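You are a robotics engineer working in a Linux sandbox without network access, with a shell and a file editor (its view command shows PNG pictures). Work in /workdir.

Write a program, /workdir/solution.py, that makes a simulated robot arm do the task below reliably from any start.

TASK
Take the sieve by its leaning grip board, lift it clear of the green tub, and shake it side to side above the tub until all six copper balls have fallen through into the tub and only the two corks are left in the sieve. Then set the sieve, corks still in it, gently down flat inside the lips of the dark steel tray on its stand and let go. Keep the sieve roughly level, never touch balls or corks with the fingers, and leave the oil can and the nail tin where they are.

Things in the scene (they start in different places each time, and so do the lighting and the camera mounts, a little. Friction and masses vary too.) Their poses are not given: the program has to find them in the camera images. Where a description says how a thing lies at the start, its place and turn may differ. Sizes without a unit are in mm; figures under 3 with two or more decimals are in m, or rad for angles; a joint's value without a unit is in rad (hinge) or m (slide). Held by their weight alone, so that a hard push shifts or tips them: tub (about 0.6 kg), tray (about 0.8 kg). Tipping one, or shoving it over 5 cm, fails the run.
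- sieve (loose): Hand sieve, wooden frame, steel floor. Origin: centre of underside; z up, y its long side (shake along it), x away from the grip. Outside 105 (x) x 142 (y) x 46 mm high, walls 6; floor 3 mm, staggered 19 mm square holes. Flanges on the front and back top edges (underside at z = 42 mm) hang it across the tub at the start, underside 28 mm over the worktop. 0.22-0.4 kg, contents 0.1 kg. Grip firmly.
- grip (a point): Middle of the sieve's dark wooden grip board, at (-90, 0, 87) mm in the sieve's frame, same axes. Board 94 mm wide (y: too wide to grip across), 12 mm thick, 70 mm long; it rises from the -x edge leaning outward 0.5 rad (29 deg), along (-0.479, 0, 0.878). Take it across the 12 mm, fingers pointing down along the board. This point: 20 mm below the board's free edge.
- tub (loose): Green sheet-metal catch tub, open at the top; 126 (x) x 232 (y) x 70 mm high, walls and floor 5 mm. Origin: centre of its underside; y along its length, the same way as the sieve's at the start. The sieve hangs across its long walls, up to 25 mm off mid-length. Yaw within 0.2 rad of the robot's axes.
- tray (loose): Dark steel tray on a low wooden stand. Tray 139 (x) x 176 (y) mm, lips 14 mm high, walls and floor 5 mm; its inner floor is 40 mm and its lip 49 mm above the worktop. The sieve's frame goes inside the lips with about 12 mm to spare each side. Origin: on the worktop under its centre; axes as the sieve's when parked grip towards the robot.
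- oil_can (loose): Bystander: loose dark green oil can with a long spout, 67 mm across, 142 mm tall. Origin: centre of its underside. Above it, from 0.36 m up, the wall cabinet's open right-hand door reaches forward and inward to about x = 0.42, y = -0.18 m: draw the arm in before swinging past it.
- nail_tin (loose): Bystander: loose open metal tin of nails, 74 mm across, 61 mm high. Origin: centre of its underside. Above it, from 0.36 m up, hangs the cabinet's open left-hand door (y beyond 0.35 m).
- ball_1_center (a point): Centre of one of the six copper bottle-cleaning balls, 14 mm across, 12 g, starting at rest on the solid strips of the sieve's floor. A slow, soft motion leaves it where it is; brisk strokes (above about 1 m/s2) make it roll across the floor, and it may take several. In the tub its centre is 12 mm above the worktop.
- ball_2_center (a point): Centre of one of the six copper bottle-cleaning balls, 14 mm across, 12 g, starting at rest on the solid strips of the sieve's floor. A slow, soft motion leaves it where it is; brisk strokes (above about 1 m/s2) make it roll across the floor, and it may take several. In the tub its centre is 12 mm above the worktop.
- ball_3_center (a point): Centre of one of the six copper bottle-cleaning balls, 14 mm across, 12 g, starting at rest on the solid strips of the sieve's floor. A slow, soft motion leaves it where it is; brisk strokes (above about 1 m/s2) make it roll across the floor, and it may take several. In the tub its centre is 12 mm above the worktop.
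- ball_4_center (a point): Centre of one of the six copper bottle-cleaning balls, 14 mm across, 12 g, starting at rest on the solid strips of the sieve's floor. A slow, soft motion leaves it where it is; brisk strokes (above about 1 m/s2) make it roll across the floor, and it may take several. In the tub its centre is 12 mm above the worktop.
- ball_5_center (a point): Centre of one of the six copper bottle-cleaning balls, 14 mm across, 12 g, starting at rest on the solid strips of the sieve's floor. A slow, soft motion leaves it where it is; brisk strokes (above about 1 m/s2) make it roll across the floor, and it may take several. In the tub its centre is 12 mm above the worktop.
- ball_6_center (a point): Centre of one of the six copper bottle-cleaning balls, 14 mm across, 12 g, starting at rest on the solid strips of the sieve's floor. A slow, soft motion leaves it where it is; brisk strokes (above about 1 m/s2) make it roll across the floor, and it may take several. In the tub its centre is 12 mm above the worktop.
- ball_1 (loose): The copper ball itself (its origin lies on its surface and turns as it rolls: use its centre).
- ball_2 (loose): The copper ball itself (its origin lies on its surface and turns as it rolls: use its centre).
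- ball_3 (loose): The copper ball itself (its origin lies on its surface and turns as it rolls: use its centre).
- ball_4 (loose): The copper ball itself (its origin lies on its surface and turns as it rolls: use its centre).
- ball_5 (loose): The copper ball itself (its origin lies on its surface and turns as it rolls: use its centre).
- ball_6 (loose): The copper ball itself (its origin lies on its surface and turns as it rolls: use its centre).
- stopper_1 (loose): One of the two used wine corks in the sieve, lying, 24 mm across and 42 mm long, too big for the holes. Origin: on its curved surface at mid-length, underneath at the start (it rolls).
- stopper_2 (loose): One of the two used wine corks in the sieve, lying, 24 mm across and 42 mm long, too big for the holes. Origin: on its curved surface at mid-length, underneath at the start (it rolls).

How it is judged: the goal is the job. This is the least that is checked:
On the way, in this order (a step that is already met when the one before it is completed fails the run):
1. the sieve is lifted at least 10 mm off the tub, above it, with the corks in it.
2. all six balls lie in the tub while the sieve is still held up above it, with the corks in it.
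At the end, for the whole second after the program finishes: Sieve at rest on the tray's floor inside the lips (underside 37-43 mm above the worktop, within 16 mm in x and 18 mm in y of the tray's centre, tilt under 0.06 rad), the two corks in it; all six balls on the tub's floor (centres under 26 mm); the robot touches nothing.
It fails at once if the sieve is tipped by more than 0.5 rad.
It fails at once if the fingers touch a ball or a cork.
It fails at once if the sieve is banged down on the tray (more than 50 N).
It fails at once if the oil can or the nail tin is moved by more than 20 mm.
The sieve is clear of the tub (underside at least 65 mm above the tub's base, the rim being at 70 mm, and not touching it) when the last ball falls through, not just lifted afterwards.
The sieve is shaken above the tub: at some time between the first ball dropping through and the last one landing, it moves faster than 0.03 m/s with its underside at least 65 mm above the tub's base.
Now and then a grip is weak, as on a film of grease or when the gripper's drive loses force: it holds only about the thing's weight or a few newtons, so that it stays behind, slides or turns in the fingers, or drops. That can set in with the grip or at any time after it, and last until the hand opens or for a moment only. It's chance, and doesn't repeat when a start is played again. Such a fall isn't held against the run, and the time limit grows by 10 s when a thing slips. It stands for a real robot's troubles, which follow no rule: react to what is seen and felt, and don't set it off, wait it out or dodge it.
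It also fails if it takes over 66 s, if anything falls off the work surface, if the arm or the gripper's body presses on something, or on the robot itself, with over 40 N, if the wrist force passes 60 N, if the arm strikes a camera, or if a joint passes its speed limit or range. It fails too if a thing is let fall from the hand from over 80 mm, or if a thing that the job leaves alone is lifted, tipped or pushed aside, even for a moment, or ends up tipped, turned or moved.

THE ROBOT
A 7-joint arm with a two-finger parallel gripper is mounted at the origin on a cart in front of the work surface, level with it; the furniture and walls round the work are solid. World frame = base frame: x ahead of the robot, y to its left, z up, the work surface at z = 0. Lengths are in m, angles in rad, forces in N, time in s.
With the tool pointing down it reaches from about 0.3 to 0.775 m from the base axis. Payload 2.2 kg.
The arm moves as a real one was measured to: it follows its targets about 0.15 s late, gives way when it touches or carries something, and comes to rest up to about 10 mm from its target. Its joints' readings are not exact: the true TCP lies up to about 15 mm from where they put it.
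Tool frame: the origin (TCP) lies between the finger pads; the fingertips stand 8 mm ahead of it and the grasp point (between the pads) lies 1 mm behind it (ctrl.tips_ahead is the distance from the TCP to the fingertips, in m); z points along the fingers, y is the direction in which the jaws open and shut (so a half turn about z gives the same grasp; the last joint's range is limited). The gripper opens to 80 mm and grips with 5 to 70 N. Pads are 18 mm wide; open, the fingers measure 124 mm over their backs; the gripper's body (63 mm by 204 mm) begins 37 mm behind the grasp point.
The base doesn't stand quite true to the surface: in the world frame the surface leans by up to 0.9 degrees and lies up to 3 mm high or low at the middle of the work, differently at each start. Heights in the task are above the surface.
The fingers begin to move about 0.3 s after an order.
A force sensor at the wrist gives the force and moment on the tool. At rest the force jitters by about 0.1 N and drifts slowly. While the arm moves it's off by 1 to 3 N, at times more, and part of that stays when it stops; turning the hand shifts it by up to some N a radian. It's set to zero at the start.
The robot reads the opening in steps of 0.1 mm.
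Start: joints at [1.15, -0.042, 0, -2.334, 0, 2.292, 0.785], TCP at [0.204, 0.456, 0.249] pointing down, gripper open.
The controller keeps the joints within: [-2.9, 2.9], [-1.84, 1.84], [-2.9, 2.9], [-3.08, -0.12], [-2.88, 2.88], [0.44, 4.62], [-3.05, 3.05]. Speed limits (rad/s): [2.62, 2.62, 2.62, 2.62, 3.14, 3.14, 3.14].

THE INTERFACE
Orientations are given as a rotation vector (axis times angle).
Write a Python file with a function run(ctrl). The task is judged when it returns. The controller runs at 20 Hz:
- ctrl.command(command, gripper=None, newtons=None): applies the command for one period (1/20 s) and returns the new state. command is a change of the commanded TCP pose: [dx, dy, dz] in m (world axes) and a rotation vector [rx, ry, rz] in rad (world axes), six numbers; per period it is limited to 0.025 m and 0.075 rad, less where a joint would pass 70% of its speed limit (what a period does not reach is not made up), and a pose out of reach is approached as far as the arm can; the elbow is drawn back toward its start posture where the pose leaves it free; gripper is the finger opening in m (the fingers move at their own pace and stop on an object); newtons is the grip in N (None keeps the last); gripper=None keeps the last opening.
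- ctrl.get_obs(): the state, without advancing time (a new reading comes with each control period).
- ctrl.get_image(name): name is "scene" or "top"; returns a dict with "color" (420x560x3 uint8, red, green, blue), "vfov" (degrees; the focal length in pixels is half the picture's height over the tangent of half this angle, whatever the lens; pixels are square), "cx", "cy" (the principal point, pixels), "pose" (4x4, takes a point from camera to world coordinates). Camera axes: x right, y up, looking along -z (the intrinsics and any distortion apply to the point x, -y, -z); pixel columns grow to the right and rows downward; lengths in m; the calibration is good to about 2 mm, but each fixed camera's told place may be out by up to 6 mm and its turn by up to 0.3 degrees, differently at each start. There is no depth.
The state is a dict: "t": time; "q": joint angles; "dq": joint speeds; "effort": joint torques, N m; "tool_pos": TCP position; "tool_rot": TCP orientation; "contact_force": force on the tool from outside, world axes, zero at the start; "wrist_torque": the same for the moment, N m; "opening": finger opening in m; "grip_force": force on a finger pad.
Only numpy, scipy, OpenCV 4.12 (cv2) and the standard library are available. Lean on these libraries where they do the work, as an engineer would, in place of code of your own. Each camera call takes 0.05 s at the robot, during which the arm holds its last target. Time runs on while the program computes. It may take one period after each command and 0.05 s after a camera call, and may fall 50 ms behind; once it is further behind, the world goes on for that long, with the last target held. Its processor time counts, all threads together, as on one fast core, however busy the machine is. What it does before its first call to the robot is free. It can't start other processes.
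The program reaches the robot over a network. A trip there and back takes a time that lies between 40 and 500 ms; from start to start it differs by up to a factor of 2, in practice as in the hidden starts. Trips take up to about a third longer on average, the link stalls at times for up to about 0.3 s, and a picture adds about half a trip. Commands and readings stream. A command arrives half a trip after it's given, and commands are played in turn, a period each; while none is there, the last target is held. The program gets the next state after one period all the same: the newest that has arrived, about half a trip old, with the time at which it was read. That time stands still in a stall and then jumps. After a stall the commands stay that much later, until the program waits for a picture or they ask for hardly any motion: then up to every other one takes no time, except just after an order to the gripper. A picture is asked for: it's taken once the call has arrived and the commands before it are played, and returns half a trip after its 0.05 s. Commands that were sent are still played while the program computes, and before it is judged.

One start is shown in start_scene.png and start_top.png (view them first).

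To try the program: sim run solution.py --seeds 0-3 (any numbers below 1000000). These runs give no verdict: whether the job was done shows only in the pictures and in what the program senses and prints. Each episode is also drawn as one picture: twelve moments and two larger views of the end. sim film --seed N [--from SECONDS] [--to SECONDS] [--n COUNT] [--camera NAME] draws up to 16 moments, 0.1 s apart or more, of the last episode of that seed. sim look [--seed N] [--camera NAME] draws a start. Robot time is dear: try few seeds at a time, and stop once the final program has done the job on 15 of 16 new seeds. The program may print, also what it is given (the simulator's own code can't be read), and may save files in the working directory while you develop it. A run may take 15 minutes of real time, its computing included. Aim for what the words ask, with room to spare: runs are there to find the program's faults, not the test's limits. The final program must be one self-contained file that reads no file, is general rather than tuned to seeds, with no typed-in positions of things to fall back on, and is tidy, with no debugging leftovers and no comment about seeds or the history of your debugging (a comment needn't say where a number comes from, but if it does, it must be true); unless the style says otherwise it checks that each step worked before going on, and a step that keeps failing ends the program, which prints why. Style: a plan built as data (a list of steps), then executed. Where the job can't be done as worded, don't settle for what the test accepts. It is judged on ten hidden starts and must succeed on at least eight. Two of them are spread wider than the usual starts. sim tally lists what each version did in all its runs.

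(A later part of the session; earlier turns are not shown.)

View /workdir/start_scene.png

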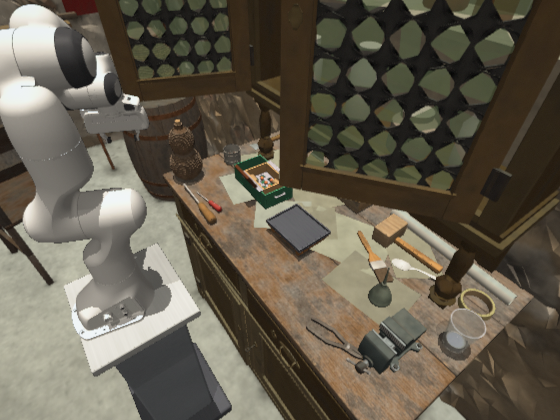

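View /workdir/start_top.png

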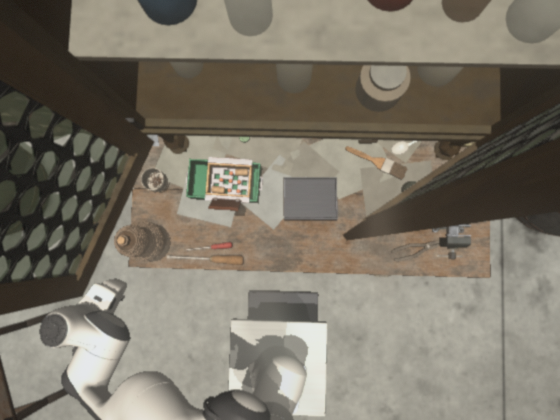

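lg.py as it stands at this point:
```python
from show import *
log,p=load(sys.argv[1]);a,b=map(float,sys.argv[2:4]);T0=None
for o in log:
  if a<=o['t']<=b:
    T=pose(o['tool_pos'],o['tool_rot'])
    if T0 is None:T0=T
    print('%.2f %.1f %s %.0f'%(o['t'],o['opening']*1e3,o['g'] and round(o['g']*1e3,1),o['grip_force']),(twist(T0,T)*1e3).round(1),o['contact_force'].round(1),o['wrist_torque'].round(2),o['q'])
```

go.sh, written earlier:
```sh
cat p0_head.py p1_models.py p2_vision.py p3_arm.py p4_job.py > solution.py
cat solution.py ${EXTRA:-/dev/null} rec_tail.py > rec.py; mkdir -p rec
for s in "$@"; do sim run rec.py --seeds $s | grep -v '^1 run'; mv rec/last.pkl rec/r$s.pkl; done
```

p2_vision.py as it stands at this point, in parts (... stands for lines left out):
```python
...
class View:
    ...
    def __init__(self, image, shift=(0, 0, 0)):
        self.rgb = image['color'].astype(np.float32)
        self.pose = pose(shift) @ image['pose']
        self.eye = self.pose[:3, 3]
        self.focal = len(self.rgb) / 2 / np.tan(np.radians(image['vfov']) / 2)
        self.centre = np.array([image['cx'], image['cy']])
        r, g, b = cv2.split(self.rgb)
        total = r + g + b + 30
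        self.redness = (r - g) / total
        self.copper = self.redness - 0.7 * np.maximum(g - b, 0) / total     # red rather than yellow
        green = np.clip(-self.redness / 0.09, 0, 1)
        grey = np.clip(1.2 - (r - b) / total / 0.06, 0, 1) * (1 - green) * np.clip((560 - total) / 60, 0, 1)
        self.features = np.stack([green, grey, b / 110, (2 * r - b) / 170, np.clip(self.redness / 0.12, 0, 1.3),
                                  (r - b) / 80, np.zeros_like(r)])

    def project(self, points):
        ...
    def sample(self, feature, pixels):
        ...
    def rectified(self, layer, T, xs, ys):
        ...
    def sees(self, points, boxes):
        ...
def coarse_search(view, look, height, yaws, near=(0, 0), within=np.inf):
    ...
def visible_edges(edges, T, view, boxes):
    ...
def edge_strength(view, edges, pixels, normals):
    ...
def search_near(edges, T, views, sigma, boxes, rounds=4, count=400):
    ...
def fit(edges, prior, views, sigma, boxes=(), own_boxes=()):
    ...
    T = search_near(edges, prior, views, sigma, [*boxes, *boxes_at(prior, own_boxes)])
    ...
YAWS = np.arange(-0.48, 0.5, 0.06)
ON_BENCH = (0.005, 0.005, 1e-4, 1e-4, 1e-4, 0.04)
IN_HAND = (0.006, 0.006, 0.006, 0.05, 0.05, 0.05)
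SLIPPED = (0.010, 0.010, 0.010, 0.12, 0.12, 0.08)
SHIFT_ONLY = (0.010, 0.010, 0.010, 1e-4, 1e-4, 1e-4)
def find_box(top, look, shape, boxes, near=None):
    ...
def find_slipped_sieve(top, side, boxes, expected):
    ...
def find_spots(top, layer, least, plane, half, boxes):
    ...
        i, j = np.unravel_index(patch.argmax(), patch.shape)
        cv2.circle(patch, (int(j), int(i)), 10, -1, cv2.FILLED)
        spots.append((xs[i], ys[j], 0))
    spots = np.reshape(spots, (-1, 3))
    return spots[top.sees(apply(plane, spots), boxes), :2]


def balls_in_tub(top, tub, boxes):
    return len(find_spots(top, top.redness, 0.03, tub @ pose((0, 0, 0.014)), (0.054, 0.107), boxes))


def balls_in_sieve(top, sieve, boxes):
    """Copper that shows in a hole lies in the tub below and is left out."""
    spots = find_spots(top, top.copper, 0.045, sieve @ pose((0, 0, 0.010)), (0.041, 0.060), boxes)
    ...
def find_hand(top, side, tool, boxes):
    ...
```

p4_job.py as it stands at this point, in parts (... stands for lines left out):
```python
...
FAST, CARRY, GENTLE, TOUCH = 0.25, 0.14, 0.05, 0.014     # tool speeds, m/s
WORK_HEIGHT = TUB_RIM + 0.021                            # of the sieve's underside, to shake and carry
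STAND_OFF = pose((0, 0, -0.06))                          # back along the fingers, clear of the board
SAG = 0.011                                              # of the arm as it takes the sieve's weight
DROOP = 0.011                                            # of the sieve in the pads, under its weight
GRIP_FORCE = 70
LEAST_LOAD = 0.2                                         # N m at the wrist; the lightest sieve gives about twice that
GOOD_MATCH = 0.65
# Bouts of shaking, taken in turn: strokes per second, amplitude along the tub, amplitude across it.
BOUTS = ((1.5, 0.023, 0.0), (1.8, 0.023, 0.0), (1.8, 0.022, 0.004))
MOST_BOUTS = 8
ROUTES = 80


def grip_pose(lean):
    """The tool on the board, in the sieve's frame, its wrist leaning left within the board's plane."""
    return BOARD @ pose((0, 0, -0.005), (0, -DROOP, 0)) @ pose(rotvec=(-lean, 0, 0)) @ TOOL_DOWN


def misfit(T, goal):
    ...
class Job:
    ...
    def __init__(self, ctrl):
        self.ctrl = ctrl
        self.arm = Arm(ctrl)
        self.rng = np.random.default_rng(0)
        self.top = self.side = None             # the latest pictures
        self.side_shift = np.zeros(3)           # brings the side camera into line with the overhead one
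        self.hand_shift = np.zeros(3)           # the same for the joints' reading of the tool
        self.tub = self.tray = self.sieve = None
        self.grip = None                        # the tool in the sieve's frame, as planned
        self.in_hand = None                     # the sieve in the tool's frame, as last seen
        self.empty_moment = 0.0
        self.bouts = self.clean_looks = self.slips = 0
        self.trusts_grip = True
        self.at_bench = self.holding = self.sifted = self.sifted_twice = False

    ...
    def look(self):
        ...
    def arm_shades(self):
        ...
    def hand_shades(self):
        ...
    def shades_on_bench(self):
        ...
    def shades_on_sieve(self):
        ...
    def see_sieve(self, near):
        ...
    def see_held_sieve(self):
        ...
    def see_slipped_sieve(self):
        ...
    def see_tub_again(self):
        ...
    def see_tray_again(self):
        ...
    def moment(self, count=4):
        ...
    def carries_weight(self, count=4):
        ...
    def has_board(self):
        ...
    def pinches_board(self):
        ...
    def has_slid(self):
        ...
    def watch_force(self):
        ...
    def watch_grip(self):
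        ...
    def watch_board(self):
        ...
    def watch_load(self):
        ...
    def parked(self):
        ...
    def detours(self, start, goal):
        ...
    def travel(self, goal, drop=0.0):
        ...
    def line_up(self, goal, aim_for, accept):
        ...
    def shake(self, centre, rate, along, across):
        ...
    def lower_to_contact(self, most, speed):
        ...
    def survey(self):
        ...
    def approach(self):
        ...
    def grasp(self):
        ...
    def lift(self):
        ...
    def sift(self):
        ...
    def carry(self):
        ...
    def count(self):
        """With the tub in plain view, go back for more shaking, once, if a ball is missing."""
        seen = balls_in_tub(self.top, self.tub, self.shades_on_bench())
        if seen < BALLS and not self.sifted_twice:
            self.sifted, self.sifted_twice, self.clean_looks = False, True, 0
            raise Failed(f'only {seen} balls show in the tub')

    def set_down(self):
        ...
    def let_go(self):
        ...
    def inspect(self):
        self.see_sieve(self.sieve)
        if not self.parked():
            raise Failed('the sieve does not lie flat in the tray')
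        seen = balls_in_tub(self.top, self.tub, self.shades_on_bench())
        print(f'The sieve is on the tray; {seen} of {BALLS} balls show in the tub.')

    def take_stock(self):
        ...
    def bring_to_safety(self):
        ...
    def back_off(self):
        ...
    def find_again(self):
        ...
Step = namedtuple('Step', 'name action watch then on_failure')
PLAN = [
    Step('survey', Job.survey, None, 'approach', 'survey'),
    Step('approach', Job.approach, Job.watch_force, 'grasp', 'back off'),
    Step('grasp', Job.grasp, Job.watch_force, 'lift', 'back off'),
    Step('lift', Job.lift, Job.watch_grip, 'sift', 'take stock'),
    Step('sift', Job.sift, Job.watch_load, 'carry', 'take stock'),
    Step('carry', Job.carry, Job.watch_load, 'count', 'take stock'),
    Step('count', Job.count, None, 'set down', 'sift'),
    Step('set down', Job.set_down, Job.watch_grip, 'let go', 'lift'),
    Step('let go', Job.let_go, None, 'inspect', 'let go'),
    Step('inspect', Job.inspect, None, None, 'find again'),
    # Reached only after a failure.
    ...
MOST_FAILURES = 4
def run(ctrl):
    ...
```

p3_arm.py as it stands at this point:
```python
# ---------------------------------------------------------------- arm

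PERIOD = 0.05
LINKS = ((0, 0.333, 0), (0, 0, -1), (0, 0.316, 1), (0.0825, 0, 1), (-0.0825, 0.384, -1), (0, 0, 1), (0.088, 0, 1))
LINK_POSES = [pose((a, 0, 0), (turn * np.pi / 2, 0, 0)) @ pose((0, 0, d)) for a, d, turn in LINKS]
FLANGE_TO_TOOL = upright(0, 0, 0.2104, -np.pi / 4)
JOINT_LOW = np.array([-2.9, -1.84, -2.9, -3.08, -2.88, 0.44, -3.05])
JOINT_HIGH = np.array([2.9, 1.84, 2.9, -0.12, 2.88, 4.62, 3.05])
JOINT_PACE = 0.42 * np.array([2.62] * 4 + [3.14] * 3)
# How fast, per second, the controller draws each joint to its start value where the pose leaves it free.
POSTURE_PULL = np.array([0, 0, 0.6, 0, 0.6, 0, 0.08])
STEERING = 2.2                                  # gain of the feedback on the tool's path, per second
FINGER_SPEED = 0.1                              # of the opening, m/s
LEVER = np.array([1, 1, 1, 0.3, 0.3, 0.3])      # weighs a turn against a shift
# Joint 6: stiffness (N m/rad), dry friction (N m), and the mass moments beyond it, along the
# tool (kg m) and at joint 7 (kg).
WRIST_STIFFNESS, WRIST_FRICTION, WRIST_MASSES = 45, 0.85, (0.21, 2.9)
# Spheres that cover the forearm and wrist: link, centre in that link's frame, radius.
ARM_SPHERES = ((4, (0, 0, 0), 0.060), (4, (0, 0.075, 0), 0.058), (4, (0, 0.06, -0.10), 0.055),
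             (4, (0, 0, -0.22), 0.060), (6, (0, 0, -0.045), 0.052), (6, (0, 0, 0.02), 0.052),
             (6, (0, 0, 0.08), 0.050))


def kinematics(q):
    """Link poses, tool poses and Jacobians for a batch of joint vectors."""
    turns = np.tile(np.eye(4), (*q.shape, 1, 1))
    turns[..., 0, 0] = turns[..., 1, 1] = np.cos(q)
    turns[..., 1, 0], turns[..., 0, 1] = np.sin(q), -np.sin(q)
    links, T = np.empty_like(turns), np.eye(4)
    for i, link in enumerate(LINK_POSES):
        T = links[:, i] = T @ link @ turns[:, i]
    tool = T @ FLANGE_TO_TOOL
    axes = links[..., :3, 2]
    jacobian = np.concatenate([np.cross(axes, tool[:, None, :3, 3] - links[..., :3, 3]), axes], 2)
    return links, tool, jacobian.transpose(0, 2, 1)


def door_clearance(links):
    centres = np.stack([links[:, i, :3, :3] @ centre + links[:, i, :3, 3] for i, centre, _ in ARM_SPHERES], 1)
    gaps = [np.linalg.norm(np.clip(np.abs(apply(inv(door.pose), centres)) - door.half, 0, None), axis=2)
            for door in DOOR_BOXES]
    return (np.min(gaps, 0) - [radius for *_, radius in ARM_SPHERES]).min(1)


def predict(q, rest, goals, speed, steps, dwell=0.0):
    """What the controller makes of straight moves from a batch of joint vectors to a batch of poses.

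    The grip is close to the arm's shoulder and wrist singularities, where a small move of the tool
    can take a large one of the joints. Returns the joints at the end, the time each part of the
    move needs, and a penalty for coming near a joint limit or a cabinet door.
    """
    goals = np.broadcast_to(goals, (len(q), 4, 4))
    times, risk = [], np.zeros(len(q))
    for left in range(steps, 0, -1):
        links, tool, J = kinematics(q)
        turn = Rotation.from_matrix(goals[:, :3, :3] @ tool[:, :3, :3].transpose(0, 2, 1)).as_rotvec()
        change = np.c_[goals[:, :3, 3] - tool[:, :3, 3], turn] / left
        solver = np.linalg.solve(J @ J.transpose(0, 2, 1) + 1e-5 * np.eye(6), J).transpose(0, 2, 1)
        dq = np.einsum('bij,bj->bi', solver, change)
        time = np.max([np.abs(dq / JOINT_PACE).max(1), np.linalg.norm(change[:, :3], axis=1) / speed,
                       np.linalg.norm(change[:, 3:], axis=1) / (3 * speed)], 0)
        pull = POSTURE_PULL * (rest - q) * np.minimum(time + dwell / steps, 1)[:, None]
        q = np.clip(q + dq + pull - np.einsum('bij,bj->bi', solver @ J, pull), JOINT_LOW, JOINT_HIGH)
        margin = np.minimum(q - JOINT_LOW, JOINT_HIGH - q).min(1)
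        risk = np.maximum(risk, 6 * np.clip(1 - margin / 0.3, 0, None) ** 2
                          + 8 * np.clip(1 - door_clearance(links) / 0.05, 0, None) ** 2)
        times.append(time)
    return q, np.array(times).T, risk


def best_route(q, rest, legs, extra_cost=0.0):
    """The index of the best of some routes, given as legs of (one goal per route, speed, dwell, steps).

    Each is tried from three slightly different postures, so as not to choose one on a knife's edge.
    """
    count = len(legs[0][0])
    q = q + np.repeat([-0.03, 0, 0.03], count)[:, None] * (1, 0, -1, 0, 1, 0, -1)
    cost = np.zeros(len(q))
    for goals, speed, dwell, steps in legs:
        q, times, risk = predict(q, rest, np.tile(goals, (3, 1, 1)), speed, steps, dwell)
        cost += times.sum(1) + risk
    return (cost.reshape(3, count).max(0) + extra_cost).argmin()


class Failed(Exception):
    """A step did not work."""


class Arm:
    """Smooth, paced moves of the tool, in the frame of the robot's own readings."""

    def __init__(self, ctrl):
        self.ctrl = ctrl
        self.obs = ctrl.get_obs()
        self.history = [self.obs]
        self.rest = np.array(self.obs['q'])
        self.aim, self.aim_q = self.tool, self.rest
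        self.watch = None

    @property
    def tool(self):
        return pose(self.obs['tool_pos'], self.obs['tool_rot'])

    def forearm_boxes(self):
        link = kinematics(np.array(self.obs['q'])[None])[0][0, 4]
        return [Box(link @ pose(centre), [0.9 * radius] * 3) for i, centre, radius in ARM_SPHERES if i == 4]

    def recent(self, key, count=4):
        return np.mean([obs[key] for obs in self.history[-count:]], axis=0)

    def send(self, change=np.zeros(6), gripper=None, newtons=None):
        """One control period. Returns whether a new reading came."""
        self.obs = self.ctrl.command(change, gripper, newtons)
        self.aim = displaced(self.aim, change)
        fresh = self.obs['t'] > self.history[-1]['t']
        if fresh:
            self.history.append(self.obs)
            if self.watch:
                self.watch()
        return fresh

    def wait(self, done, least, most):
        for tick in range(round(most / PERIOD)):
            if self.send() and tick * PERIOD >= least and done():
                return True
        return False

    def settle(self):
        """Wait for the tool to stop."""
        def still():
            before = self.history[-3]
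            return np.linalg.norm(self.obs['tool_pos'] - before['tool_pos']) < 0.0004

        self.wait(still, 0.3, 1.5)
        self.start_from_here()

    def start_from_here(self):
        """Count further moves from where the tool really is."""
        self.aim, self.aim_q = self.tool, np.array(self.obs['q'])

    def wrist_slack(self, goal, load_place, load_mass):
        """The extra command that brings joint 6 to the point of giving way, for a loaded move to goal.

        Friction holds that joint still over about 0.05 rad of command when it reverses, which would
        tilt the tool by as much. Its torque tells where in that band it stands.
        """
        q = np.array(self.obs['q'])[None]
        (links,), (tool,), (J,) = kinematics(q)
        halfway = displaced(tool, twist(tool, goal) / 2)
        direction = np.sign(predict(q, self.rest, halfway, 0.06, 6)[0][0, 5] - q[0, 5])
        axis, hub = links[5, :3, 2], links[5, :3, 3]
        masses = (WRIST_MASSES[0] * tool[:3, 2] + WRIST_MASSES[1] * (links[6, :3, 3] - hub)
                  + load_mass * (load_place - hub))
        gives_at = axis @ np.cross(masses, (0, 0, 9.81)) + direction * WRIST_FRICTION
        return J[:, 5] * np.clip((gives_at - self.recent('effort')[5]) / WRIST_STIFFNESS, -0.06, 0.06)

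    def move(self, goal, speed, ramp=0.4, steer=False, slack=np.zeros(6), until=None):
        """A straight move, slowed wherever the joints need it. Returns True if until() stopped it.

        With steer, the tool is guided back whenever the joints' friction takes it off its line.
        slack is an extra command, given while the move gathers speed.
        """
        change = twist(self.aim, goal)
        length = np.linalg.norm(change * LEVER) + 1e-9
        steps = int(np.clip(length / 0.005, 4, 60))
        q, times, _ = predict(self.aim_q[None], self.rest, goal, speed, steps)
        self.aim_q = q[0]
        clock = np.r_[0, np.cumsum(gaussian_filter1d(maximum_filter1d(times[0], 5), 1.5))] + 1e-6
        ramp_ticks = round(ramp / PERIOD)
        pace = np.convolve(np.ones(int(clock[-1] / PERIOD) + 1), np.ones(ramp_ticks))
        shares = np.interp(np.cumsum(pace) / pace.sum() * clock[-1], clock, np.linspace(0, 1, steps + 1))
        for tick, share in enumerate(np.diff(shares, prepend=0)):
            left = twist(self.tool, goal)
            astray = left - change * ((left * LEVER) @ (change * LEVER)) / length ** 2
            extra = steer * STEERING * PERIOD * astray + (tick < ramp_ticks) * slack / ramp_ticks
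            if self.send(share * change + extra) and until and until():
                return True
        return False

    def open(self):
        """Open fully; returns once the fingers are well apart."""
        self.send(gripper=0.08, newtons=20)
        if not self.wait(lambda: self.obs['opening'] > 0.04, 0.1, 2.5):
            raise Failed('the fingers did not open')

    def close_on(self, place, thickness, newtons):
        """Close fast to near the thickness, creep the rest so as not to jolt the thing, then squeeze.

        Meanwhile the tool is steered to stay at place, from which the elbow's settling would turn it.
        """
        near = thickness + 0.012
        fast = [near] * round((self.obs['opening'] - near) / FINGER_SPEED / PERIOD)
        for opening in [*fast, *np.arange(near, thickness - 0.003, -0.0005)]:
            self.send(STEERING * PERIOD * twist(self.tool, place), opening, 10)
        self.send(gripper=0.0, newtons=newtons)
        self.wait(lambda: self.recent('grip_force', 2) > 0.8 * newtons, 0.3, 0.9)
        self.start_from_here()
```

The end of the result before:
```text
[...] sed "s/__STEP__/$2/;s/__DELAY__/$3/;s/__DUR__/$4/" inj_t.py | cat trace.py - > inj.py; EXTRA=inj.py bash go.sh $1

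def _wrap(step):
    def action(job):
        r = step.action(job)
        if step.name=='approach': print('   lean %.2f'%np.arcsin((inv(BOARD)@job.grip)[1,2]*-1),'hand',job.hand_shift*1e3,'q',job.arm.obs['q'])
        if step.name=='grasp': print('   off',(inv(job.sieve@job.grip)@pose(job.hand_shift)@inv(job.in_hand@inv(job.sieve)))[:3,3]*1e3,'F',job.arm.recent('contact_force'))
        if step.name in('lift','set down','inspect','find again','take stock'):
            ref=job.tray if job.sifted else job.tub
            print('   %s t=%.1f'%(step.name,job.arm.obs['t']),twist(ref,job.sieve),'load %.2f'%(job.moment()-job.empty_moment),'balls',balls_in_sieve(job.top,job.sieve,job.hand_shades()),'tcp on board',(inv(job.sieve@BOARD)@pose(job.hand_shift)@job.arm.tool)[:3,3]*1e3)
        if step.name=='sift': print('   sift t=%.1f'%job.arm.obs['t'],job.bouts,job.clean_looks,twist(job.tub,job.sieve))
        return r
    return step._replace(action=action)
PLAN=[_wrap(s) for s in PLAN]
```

```bash
cd /workdir && EXTRA=trace.py bash go.sh 17 29 35 2>&1; cat rec_tail.py
```

```text
seed 17: ran (34.93 s, 0.44 s of it while the program computed)
  peaks (forces smoothed over 0.04 s; joint_speed as a share of its limit): {'wrist_N': 5.53, 'joint_speed': 0.39}
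  printed:
       lean 0.28 hand [-10.07   4.98  -7.75] q [ 0.592  0.212 -0.015 -2.322 -0.987  2.542  0.749]
       off [ 0.689 -0.046  0.633] F [0.376 0.207 0.129]
       lift t=11.7 [-0.007 -0.014  0.091  0.015  0.011 -0.021] load 0.48 balls 2 tcp on board [ 0.31   0.491 -5.807]
       sift t=19.4 2 2 [-0.    -0.     0.091  0.     0.002 -0.004]
       set down t=30.9 [0.005 0.001 0.04  0.017 0.001 0.004] load -0.00 balls 0 tcp on board [ -6.615  -2.746 -12.471]
    The sieve is on the tray; 6 of 6 balls show in the tub.
       inspect t=33.6 [ 0.006 -0.     0.039  0.005 -0.007 -0.004] load 0.04 balls 0 tcp on board [-7.426 10.44  35.901]
seed 17 drawn, picture: /workdir/pics/film_75_17.png
seed 29: ran (41.59 s, 0.78 s of it while the program computed)
  peaks (forces smoothed over 0.04 s; joint_speed as a share of its limit): {'wrist_N': 6.18, 'joint_speed': 0.37}
  printed:
       lean 0.10 hand [-7.895 -0.835  4.   ] q [ 0.531  0.089 -0.032 -2.502 -1.113  2.73   0.843]
    8.9 s, grasp: the fingers have no firm hold of the board
       find again t=12.2 [ 0.     0.013  0.028 -0.018 -0.003 -0.036] load 0.02 balls 6 tcp on board [ 1.292 10.128 46.5  ]
       lean 0.14 hand [-8.263 -0.676  2.75 ] q [ 0.64   0.127 -0.109 -2.457 -1.104  2.672  0.872]
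       off [0.596 2.435 0.277] F [ 1.079 -0.574  1.373]
       lift t=21.2 [-0.005  0.012  0.088 -0.019 -0.005 -0.022] load 0.68 balls 6 tcp on board [ 4.128 -0.922 -4.601]
       sift t=29.0 2 2 [-0.    -0.     0.091 -0.004  0.004  0.008]
       set down t=37.7 [ 0.003 -0.003  0.043  0.004 -0.02   0.004] load 0.03 balls 0 tcp on board [ 5.351 -1.13  -0.77 ]
    The sieve is on the tray; 6 of 6 balls show in the tub.
       inspect t=40.2 [ 0.004 -0.003  0.042 -0.008 -0.032 -0.001] load 0.03 balls 0 tcp on board [14.465  2.648 52.069]
seed 29 drawn, picture: /workdir/pics/film_76_29.png
seed 35: ran (57.93 s, 0.57 s of it while the program computed)
  peaks (forces smoothed over 0.04 s; joint_speed as a share of its limit): {'wrist_N': 5.76, 'joint_speed': 0.7}
  printed:
       lean 0.21 hand [-5.044  0.656  6.75 ] q [ 0.974 -0.539 -1.652 -2.671 -1.906  2.874  0.114]
       off [0.044 0.668 0.58 ] F [-0.135  0.614  3.193]
       lift t=14.5 [-0.007  0.016  0.091 -0.002  0.029 -0.003] load 0.62 balls 3 tcp on board [ 0.103 -0.177 -5.328]
       sift t=22.1 2 2 [-0.002 -0.001  0.091 -0.011  0.005  0.008]
    27.2 s, count: only 5 balls show in the tub
       sift t=42.4 4 2 [-0.    -0.001  0.09   0.002  0.004  0.   ]
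       set down t=54.2 [-0.    -0.     0.043  0.006 -0.019  0.   ] load 0.22 balls 0 tcp on board [ 7.111 -0.347 -0.722]
    The sieve is on the tray; 5 of 6 balls show in the tub.
       inspect t=56.5 [-0.001  0.     0.042  0.01  -0.002 -0.001] load 0.04 balls 0 tcp on board [ 8.618 18.534 48.638]
seed 35 drawn, picture: /workdir/pics/film_77_35.png

_run = run
def run(ctrl):
    import pickle, os
    log=[];pics=[]
    class W:
        tips_ahead=ctrl.tips_ahead
        def get_obs(s): return ctrl.get_obs()
        def command(s,c,g=None,n=None):
            o=ctrl.command(c,g,n);log.append(dict(o,cmd=np.array(c),g=g));return o
        def get_image(s,n):
            im=ctrl.get_image(n);pics.append(dict(im,name=n,i=len(log),obs=ctrl.get_obs()));return im
    np.set_printoptions(precision=3, suppress=True, linewidth=200)
    try: _run(W())
    finally: pickle.dump((log,pics),open('rec/last.pkl','wb'))
```

```bash
cd /workdir && cat show.py; python3 show.py 0,4,6,8,10,12,-2 35
```

View /workdir/pics/film_77_35.png

View /workdir/z.png

```text
from devv import *
import sys
def load(s):
    log,p=pickle.load(open('rec/r%s.pkl'%s,'rb'));return log,p
if __name__=='__main__':
  rows=[]
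  for s in sys.argv[2:]:
    log,p=load(s);r=[]
    tub,_=find_box(View(p[0]),TUB_LOOK,TUB_OUTLINE,DOOR_BOXES)
    for k in sys.argv[1].split(','):
        im=p[int(k)];r.append(draw(View(im),[],tub[:3,3]+[0,0,.08],(45,45),4))
    rows.append(np.hstack(r))
  cv2.imwrite('z.png',np.vstack(rows))
```

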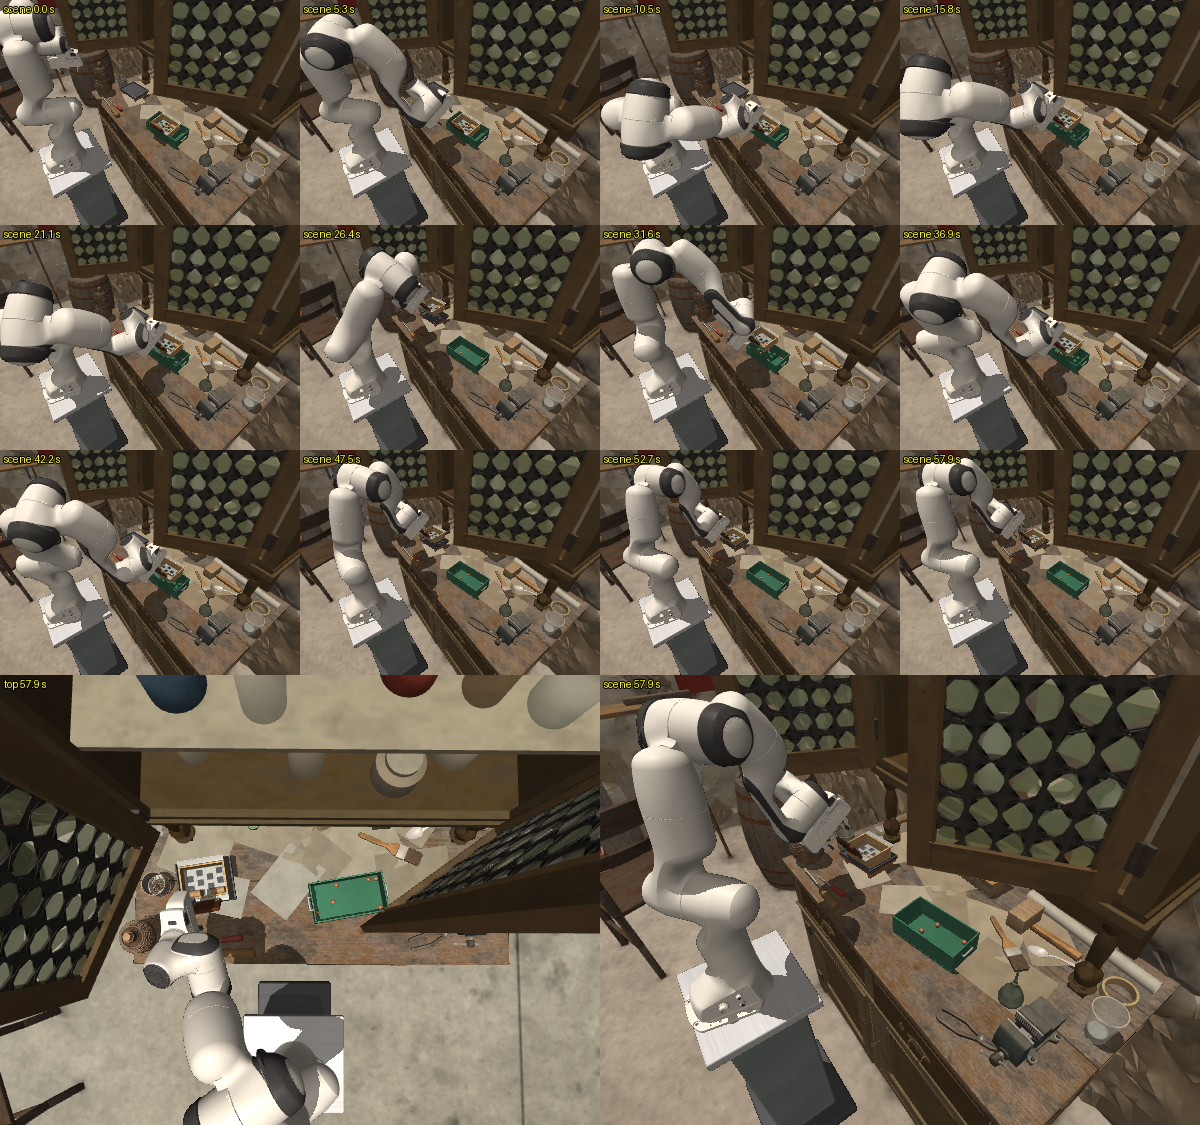

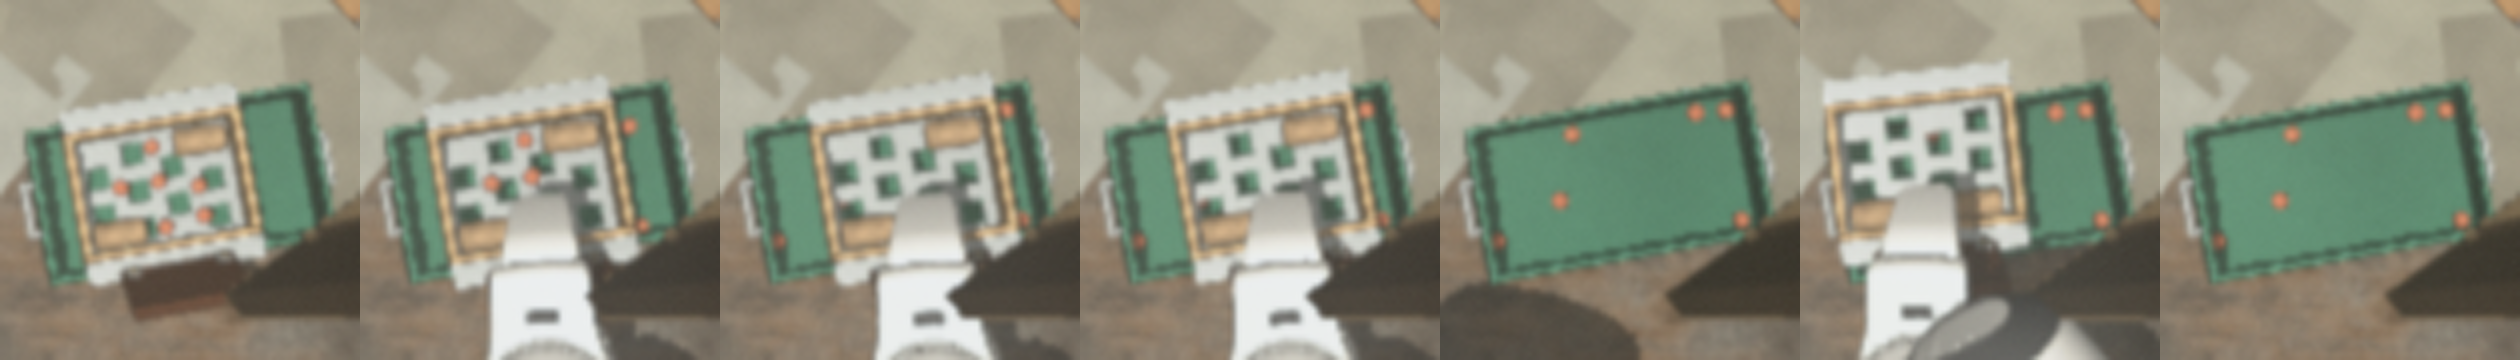

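```bash
cd /workdir && head -20 devv.py; cat > cnt.py <<'E'
from show import *
import glob
np.set_printoptions(precision=3,suppress=True,linewidth=200)
def peaks(v,layer,plane,half,n=8,blur=1.5):
    xs, ys = (np.arange(-h, h + 1e-6, 0.001) for h in half)
    patch = cv2.GaussianBlur(v.rectified(layer, plane, xs, ys), (0, 0), blur)
    out=[]
    for _ in range(n):
        i, j = np.unravel_index(patch.argmax(), patch.shape)
        out.append((patch[i,j],xs[i],ys[j]))
        cv2.circle(patch, (int(j), int(i)), 10, -1, cv2.FILLED)
    return np.array(out)
for f in sorted(glob.glob('rec/r*.pkl')):
    log,p=pickle.load(open(f,'rb'))
    top=View(p[-2]);tub,m=find_box(top,TUB_LOOK,TUB_OUTLINE,DOOR_BOXES)
    a=peaks(top,top.redness,tub@pose((0,0,.014)),(.054,.107))
    print(f,round(m,2),a[:,0],a[5:7,1:].ravel(), top.eye)
E
python3 cnt.py
```

```text
exec(open('p0_head.py').read()+open('p1_models.py').read()+open('p2_vision.py').read())
import pickle,time
np.set_printoptions(precision=3,suppress=True,linewidth=220)
def draw(view,items,c,w=(60,45),k=4):
    u,v=view.project(np.array(c)).astype(int);o=np.array([u-w[0],v-w[1]])
    im=cv2.resize(view.rgb[o[1]:v+w[1],o[0]:u+w[0],::-1].astype(np.uint8),None,fx=k,fy=k,interpolation=cv2.INTER_CUBIC)
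    for e,T,b in items:
        wd,n=visible_edges(e,T,view,b)
        for p in view.project(wd.points): cv2.circle(im,tuple(np.round((p-o+.5)*k-.5).astype(int)),1,(255,0,255),-1)
    return im
if __name__=='__main__':
  A=[];B=[]
  for i in range(16):
    d=pickle.load(open('data/s%d.pkl'%i,'rb'));t0=time.time();top=View(d['top']);sc=View(d['scene'])
    sv,q1=find_level(top,SIEVE_LOOK,SIEVE_EDGES,SIEVE_HANGS_AT,SIEVE_TOP,DOOR_BOXES,SIEVE_BOXES)
    bx=DOOR_BOXES+boxes_at(sv,SIEVE_BOXES)
    tub,q2=find_level(top,TUB_LOOK,TUB_EDGES,0,TUB_RIM,bx)
    tr,q3=find_level(top,TRAY_LOOK,TRAY_EDGES,0,TRAY_LIP,bx)
    bx=bx+boxes_at(tub,TUB_BOXES)
    E=join(placed(SIEVE_EDGES,sv),placed(TRAY_EDGES,tr))
rec/r0.pkl 1.0 [ 0.143  0.141  0.14   0.137  0.137  0.134 -0.037 -0.063] [-0.043  0.103 -0.053  0.104] [ 0.421 -0.009  1.408]
rec/r1.pkl 0.95 [ 0.151  0.147  0.144  0.143  0.143  0.135 -0.055 -0.063] [-0.042 -0.104  0.04   0.039] [ 0.438 -0.007  1.401]
rec/r10.pkl 0.99 [ 0.142  0.14   0.138  0.135  0.133  0.131 -0.012 -0.018] [ 0.033  0.069 -0.05  -0.082] [ 0.424 -0.021  1.433]
rec/r11.pkl 0.84 [ 0.143  0.139  0.137  0.137  0.133  0.124 -0.037 -0.047] [ 0.051 -0.1    0.043 -0.107] [ 0.389 -0.004  1.395]
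rec/r12.pkl 1.0 [ 0.146  0.145  0.142  0.141  0.137  0.134 -0.043 -0.063] [-0.049 -0.104 -0.035 -0.107] [ 0.387 -0.007  1.43 ]
rec/r13.pkl 1.0 [ 0.142  0.137  0.137  0.135  0.132  0.125 -0.056 -0.057] [-0.048 -0.1    0.013 -0.107] [ 0.433 -0.029  1.408]
rec/r14.pkl 0.83 [ 0.147  0.144  0.142  0.142  0.138  0.126 -0.042 -0.046] [ 0.008 -0.105  0.04  -0.105] [ 0.387 -0.006  1.398]
rec/r15.pkl 0.96 [ 0.13   0.127  0.126  0.122  0.113  0.107 -0.038 -0.06 ] [-0.016 -0.075  0.041  0.   ] [ 0.396 -0.041  1.395]
rec/r17.pkl 0.89 [ 0.133  0.131  0.131  0.13   0.097  0.09  -0.033 -0.043] [-0.035 -0.102  0.053 -0.088] [ 0.413 -0.018  1.397]
rec/r2.pkl 0.92 [ 0.145  0.141  0.141  0.139  0.133  0.12  -0.053 -0.058] [0.047 0.09  0.038 0.085] [ 0.403 -0.03   1.428]
rec/r29.pkl 0.7 [ 0.139  0.138  0.138  0.135  0.135  0.133 -0.049 -0.062] [-0.001  0.041  0.009  0.045] [0.419 0.006 1.415]
rec/r3.pkl 0.91 [ 0.144  0.136  0.133  0.133  0.132  0.124 -0.013 -0.075] [-0.048 -0.032  0.054 -0.056] [ 0.4   -0.022  1.42 ]
rec/r35.pkl 1.0 [ 0.142  0.137  0.137  0.136  0.128  0.101  0.011 -0.03 ] [-0.029  0.102 -0.054 -0.107] [ 0.418 -0.021  1.417]
rec/r4.pkl 0.89 [ 0.131  0.131  0.13   0.128  0.121  0.117 -0.006 -0.05 ] [-0.028 -0.059  0.042  0.095] [ 0.435 -0.006  1.401]
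rec/r5.pkl 1.0 [ 0.133  0.133  0.133  0.13   0.122  0.118 -0.07  -0.079] [ 0.046 -0.026  0.054 -0.107] [ 0.397 -0.028  1.426]
rec/r6.pkl 1.0 [ 0.121  0.12   0.116  0.113  0.111  0.111 -0.035 -0.052] [ 0.027  0.01   0.054 -0.106] [ 0.42  -0.032  1.431]
rec/r7.pkl 0.92 [ 0.134  0.133  0.13   0.129  0.129  0.126 -0.068 -0.076] [-0.008  0.032  0.054  0.07 ] [ 0.412 -0.016  1.398]
rec/r8.pkl 1.0 [ 0.152  0.144  0.143  0.133  0.132  0.115 -0.05  -0.053] [-0.05  -0.103 -0.054 -0.039] [ 0.403 -0.001  1.419]
rec/r9.pkl 0.97 [ 0.132  0.129  0.124  0.124  0.12   0.087 -0.061 -0.069] [-0.049 -0.017  0.01  -0.103] [ 0.409 -0.007  1.425]
rec/rtip.pkl 0.8 [0.143 0.141 0.141 0.14  0.14  0.126 0.073 0.068] [-0.051 -0.086 -0.031 -0.107] [ 0.403 -0.03   1.428]
rec/rweak.pkl 0.95 [ 0.151  0.147  0.144  0.143  0.143  0.135 -0.055 -0.063] [-0.042 -0.104  0.04   0.039] [ 0.438 -0.007  1.401]
```

```bash
cd /workdir && sed -i 's/top.redness,tub/top.copper,tub/; s/, top.eye)/)/' cnt.py && python3 cnt.py; python3 - <<'E'
from show import *
for s in (35,17,29,11):
    log,p=load(s);v=View(p[-2])
    c=cv2.GaussianBlur(v.copper,(0,0),.6)
    cv2.imwrite('c%d.png'%s,np.hstack([v.rgb[100:280,200:560,::-1],np.dstack([(c>0.03)*255]*3)[100:280,200:560]]))
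cv2.imwrite('z.png',np.vstack([cv2.imread('c%d.png'%s) for s in (35,17,29,11)]))
E
```

View /workdir/z.png

```text
rec/r0.pkl 1.0 [ 0.094  0.092  0.092  0.089  0.088  0.088 -0.085 -0.11 ] [-0.051  0.025 -0.053  0.104]
rec/r1.pkl 0.95 [ 0.095  0.091  0.089  0.088  0.088  0.084 -0.116 -0.12 ] [-0.042 -0.104  0.04   0.039]
rec/r10.pkl 0.99 [ 0.092  0.092  0.089  0.086  0.083  0.082 -0.059 -0.06 ] [ 0.033  0.069 -0.05  -0.082]
rec/r11.pkl 0.84 [ 0.095  0.092  0.089  0.089  0.088  0.081 -0.08  -0.089] [ 0.051 -0.1    0.043 -0.107]
rec/r12.pkl 1.0 [ 0.096  0.095  0.092  0.092  0.088  0.085 -0.091 -0.113] [-0.049 -0.104 -0.035 -0.107]
rec/r13.pkl 1.0 [ 0.093  0.09   0.089  0.089  0.082  0.076 -0.106 -0.107] [-0.048 -0.1    0.013 -0.107]
rec/r14.pkl 0.83 [ 0.099  0.095  0.094  0.093  0.092  0.081 -0.089 -0.091] [ 0.008 -0.105  0.04  -0.105]
rec/r15.pkl 0.96 [ 0.081  0.077  0.076  0.072  0.061  0.055 -0.086 -0.108] [-0.016 -0.075  0.041  0.   ]
rec/r17.pkl 0.89 [ 0.081  0.079  0.078  0.077  0.046  0.038 -0.079 -0.086] [-0.035 -0.102  0.053 -0.088]
rec/r2.pkl 0.92 [ 0.096  0.093  0.092  0.089  0.084  0.074 -0.101 -0.112] [0.047 0.09  0.038 0.085]
rec/r29.pkl 0.7 [ 0.089  0.088  0.087  0.084  0.084  0.083 -0.103 -0.117] [-0.001  0.04   0.009  0.045]
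rec/r3.pkl 0.91 [ 0.096  0.089  0.086  0.085  0.084  0.077 -0.06  -0.123] [-0.048 -0.032  0.054 -0.056]
rec/r35.pkl 1.0 [ 0.095  0.09   0.089  0.087  0.081  0.06  -0.034 -0.069] [-0.029  0.102 -0.054 -0.107]
rec/r4.pkl 0.89 [ 0.077  0.077  0.075  0.073  0.065  0.061 -0.062 -0.105] [-0.028 -0.059  0.042  0.095]
rec/r5.pkl 1.0 [ 0.077  0.076  0.075  0.075  0.062  0.06  -0.099 -0.142] [ 0.046 -0.026  0.054 -0.101]
rec/r6.pkl 1.0 [ 0.072  0.071  0.065  0.065  0.062  0.059 -0.076 -0.093] [ 0.027  0.009  0.054 -0.106]
rec/r7.pkl 0.92 [ 0.082  0.081  0.078  0.077  0.076  0.074 -0.06  -0.114] [-0.008  0.032  0.054  0.086]
rec/r8.pkl 1.0 [ 0.098  0.091  0.089  0.078  0.077  0.061 -0.11  -0.112] [-0.05  -0.103  0.041 -0.012]
rec/r9.pkl 0.97 [ 0.078  0.074  0.073  0.073  0.066  0.035 -0.112 -0.117] [-0.049 -0.017  0.01  -0.105]
rec/rtip.pkl 0.8 [0.093 0.092 0.091 0.09  0.09  0.077 0.012 0.007] [-0.051 -0.086 -0.031 -0.107]
rec/rweak.pkl 0.95 [ 0.095  0.091  0.089  0.088  0.088  0.084 -0.116 -0.12 ] [-0.042 -0.104  0.04   0.039]
[ WARN:0@0.202] global loadsave.cpp:1063 imwrite_ Unsupported depth image for selected encoder is fallbacked to CV_8U.
```

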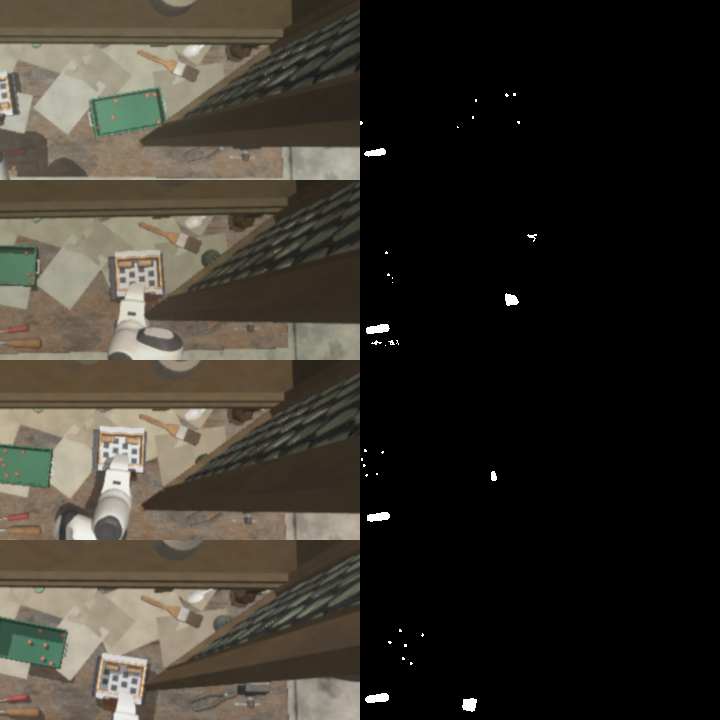

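```bash
cd /workdir && python3 - <<'E'
from show import *
r=[]
for i in range(44):
    d=pickle.load(open('data/s%d.pkl'%i,'rb'));v=View(d['top'])
    c=cv2.GaussianBlur(v.copper,(0,0),.6)
    r.append(c[220:236,370:410].max())
print(np.array(r))
E
python3 - <<'E'
import re
p='/workdir/p2_vision.py';s=open(p).read()
s=s.replace('''def balls_in_tub(top, tub, boxes):
    return len(find_spots(top, top.redness, 0.03, tub @ pose((0, 0, 0.014)), (0.054, 0.107), boxes))''','''def balls_in_tub(top, tub):
    return len(find_spots(top, top.copper, 0.022, tub @ pose((0, 0, 0.014)), (0.054, 0.107), DOOR_BOXES))''')
s=s.replace('''        self.redness = (r - g) / total
        self.copper = self.redness -''','''        redness = (r - g) / total
        self.copper = redness -''').replace('self.redness','redness')
s=s.replace("/ total     # red rather","/ total      # red rather")
open(p,'w').write(s)
p='/workdir/p4_job.py';s=open(p).read()
s=s.replace("balls_in_tub(self.top, self.tub, self.shades_on_bench())","balls_in_tub(self.top, self.tub)")
s=s.replace('''        """With the tub in plain view, go back for more shaking, once, if a ball is missing."""''','''        """With the tub uncovered, go back for more shaking if a ball is missing and there is time to."""''')
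s=s.replace('''        if seen < BALLS and not self.sifted_twice:
            self.sifted, self.sifted_twice, self.clean_looks = False, True, 0
''','''        if seen < BALLS and self.arm.obs['t'] < LATEST_RETURN:
            self.sifted, self.clean_looks = False, 0
''')
s=s.replace("self.sifted = self.sifted_twice = False","self.sifted = False")
s=s.replace("MOST_BOUTS = 8\n","MOST_BOUTS = 8\nLATEST_RETURN = 35      # s; going back to the tub and then finishing takes about 30 s\n")
open(p,'w').write(s)
p='/workdir/p3_arm.py';s=open(p).read()
s=s.replace('''             (4, (0, 0, -0.22), 0.060), (6''','''               (4, (0, 0, -0.22), 0.060), (6''').replace('''\n             (6, (0, 0, 0.08), 0.050))''','''\n               (6, (0, 0, 0.08), 0.050))''')
open(p,'w').write(s)
E
grep -n "redness\|sifted_twice\|LATEST" p*.py; python3 - <<'E'
import sys;sys.path.insert(0,'/workdir')
from show import *
import glob
for f in sorted(glob.glob('rec/r*.pkl')):
    log,p=pickle.load(open(f,'rb'))
    top=View(p[-2]);tub,m=find_box(top,TUB_LOOK,TUB_OUTLINE,DOOR_BOXES)
    print(f[5:-4],balls_in_tub(top,tub),end='; ')
E
python3 lg.py 29 7.2 9.2 | cut -c1-200 | tail -30
```

```text
[0.015 0.022 0.022 0.022 0.017 0.027 0.017 0.021 0.025 0.023 0.023 0.019 0.02  0.014 0.023 0.016 0.018 0.019 0.019 0.023 0.012 0.02  0.025 0.024 0.021 0.017 0.017 0.023 0.019 0.021 0.024 0.019 0.017 0.017 0.018 0.005
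 0.016 0.019 0.018 0.022 0.014 0.017 0.012 0.028]
p2_vision.py:14:        redness = (r - g) / total
p2_vision.py:15:        self.copper = redness - 0.7 * np.maximum(g - b, 0) / total      # red rather than yellow
p2_vision.py:16:        green = np.clip(-redness / 0.09, 0, 1)
p2_vision.py:18:        self.features = np.stack([green, grey, b / 110, (2 * r - b) / 170, np.clip(redness / 0.12, 0, 1.3),
p4_job.py:14:LATEST_RETURN = 35      # s; going back to the tub and then finishing takes about 30 s
p4_job.py:296:        if seen < BALLS and self.arm.obs['t'] < LATEST_RETURN:
0 6; 1 6; 10 6; 11 6; 12 6; 13 6; 14 6; 15 6; 17 6; 2 6; 29 6; 3 6; 35 6; 4 6; 5 6; 6 6; 7 6; 8 6; 9 6; tip 6; weak 6; 7.72 15.9 12.0 0 [ 0.9 -0.1  0.7 -0.  -2.2  0.2] [ 0.4 -0.3  0.7] [0.2  0.56 0.01] [ 0.571  0.304 -0.151 -2.361 -1.325  2.839  1.021]
7.78 15.2 11.5 0 [ 1.1 -0.1  0.8 -0.  -2.6  0.2] [ 0.6 -0.4  0.7] [0.19 0.51 0.03] [ 0.572  0.304 -0.152 -2.361 -1.325  2.839  1.021]
7.83 14.8 11.0 1 [ 1.3 -0.1  0.9 -0.1 -2.9  0.1] [ 1.  -0.1  1. ] [0.17 0.45 0.04] [ 0.573  0.304 -0.152 -2.361 -1.325  2.839  1.021]
7.88 14.3 10.5 1 [ 1.4 -0.2  1.  -0.1 -3.3  0.1] [1.2 0.1 1.1] [0.14 0.4  0.03] [ 0.573  0.304 -0.153 -2.361 -1.325  2.839  1.021]
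7.92 13.8 10.0 1 [ 1.6 -0.1  1.1 -0.1 -3.6  0.1] [ 1.1 -0.1  1.4] [0.11 0.37 0.03] [ 0.574  0.304 -0.154 -2.36  -1.325  2.839  1.021]
7.97 13.4 9.5 1 [ 1.7 -0.2  1.2 -0.2 -3.9  0. ] [ 1.  -0.6  1.9] [0.08 0.31 0.01] [ 0.574  0.304 -0.155 -2.36  -1.325  2.839  1.021]
8.03 12.8 0.0 1 [ 1.9 -0.2  1.3 -0.2 -4.3 -0. ] [ 1.5 -0.3  2.1] [0.06 0.26 0.01] [ 0.575  0.304 -0.155 -2.36  -1.325  2.839  1.021]
8.07 12.3 None 1 [ 2.  -0.1  1.4 -0.2 -4.6  0. ] [ 1.4 -0.3  2.9] [0.05 0.21 0.  ] [ 0.576  0.304 -0.156 -2.36  -1.325  2.839  1.021]
8.12 11.9 None 15 [ 2.  -0.   1.5  0.  -4.7  0.3] [ 0.8 -0.   1.8] [0.08 0.42 0.1 ] [ 0.577  0.304 -0.157 -2.36  -1.325  2.839  1.021]
8.17 11.8 None 33 [ 1.9  0.2  1.5  0.  -4.7  0.9] [ 0.7 -0.8  2.7] [-0.18  0.29 -0.07] [ 0.577  0.304 -0.157 -2.36  -1.325  2.84   1.021]
8.22 11.7 None 51 [ 1.9  0.2  1.5 -0.2 -4.9  1. ] [ 1.2 -0.1  1.5] [-0.    0.38 -0.  ] [ 0.578  0.304 -0.158 -2.36  -1.325  2.84   1.021]
8.28 11.6 None 69 [ 1.9  0.3  1.5 -0.3 -5.   1.1] [ 0.9 -0.2  1.5] [-0.    0.39 -0.01] [ 0.579  0.304 -0.159 -2.36  -1.325  2.84   1.021]
8.32 11.6 None 70 [ 1.9  0.2  1.5 -0.5 -5.   1.2] [ 0.9 -0.2  1.5] [ 0.    0.42 -0.01] [ 0.58   0.304 -0.159 -2.36  -1.325  2.84   1.021]
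8.38 11.9 None 17 [ 1.8  0.5  1.4 -0.3 -4.9  1.7] [ 0.8 -0.4  2.2] [0.09 0.41 0.06] [ 0.58   0.304 -0.159 -2.36  -1.325  2.84   1.021]
8.42 11.9 None 11 [ 1.7  0.6  1.4 -0.4 -4.9  2. ] [ 0.8 -0.3  1.3] [0.08 0.48 0.02] [ 0.581  0.304 -0.16  -2.36  -1.325  2.84   1.021]
8.47 11.9 None 10 [ 1.7  0.6  1.4 -0.5 -5.   2.1] [ 0.6 -0.   1.4] [0.13 0.51 0.02] [ 0.582  0.305 -0.16  -2.36  -1.325  2.84   1.021]
8.53 11.9 None 10 [ 1.7  0.6  1.4 -0.6 -5.   2.2] [ 0.5 -0.1  1.4] [0.12 0.52 0.02] [ 0.582  0.305 -0.161 -2.36  -1.325  2.84   1.021]
8.57 11.9 None 10 [ 1.7  0.6  1.4 -0.6 -5.   2.3] [0.6 0.1 1.5] [0.12 0.51 0.  ] [ 0.583  0.305 -0.162 -2.36  -1.325  2.84   1.021]
8.62 11.9 None 10 [ 1.7  0.6  1.4 -0.6 -5.1  2.4] [ 0.5 -0.1  1.2] [0.12 0.51 0.02] [ 0.583  0.305 -0.162 -2.36  -1.325  2.841  1.021]
8.68 11.9 None 10 [ 1.7  0.6  1.4 -0.6 -5.1  2.5] [ 0.6 -0.   1.5] [0.12 0.51 0.01] [ 0.584  0.305 -0.163 -2.36  -1.325  2.841  1.021]
8.72 11.9 None 10 [ 1.7  0.6  1.4 -0.6 -5.1  2.5] [ 0.7 -0.2  1.4] [0.14 0.53 0.02] [ 0.584  0.305 -0.163 -2.36  -1.325  2.841  1.021]
8.78 11.9 None 10 [ 1.7  0.6  1.4 -0.7 -5.2  2.6] [0.6 0.1 1.3] [0.13 0.52 0.01] [ 0.585  0.305 -0.164 -2.36  -1.325  2.841  1.021]
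8.82 11.9 None 10 [ 1.7  0.6  1.4 -0.7 -5.2  2.7] [ 0.5 -0.2  1.4] [0.13 0.54 0.01] [ 0.586  0.305 -0.165 -2.36  -1.325  2.841  1.021]
8.87 11.9 None 10 [ 1.7  0.6  1.4 -0.7 -5.2  2.8] [ 0.6 -0.   1.4] [0.13 0.54 0.  ] [ 0.586  0.305 -0.165 -2.36  -1.325  2.842  1.021]
8.88 11.9 None 10 [ 1.7  0.6  1.4 -0.7 -5.2  2.8] [ 0.6 -0.2  1.4] [0.12 0.54 0.01] [ 0.586  0.305 -0.165 -2.36  -1.325  2.842  1.021]
8.88 11.9 None 10 [ 1.7  0.6  1.4 -0.7 -5.2  2.8] [ 0.6 -0.2  1.4] [0.12 0.54 0.01] [ 0.586  0.305 -0.165 -2.36  -1.325  2.842  1.021]
8.88 11.9 None 10 [ 1.7  0.6  1.4 -0.7 -5.2  2.8] [ 0.6 -0.2  1.4] [0.12 0.54 0.01] [ 0.586  0.305 -0.165 -2.36  -1.325  2.842  1.021]
8.88 11.9 None 10 [ 1.7  0.6  1.4 -0.7 -5.2  2.8] [ 0.6 -0.2  1.4] [0.12 0.54 0.01] [ 0.586  0.305 -0.165 -2.36  -1.325  2.842  1.021]
9.12 11.9 None 10 [ 1.7  0.6  1.4 -0.8 -5.4  3.2] [0.5 0.2 1.4] [0.14 0.53 0.  ] [ 0.589  0.305 -0.168 -2.36  -1.325  2.842  1.021]
9.18 11.9 None 10 [ 1.7  0.6  1.4 -0.8 -5.4  3.2] [ 0.6 -0.1  1.4] [ 0.13  0.54 -0.01] [ 0.589  0.305 -0.168 -2.36  -1.325  2.842  1.021]
```

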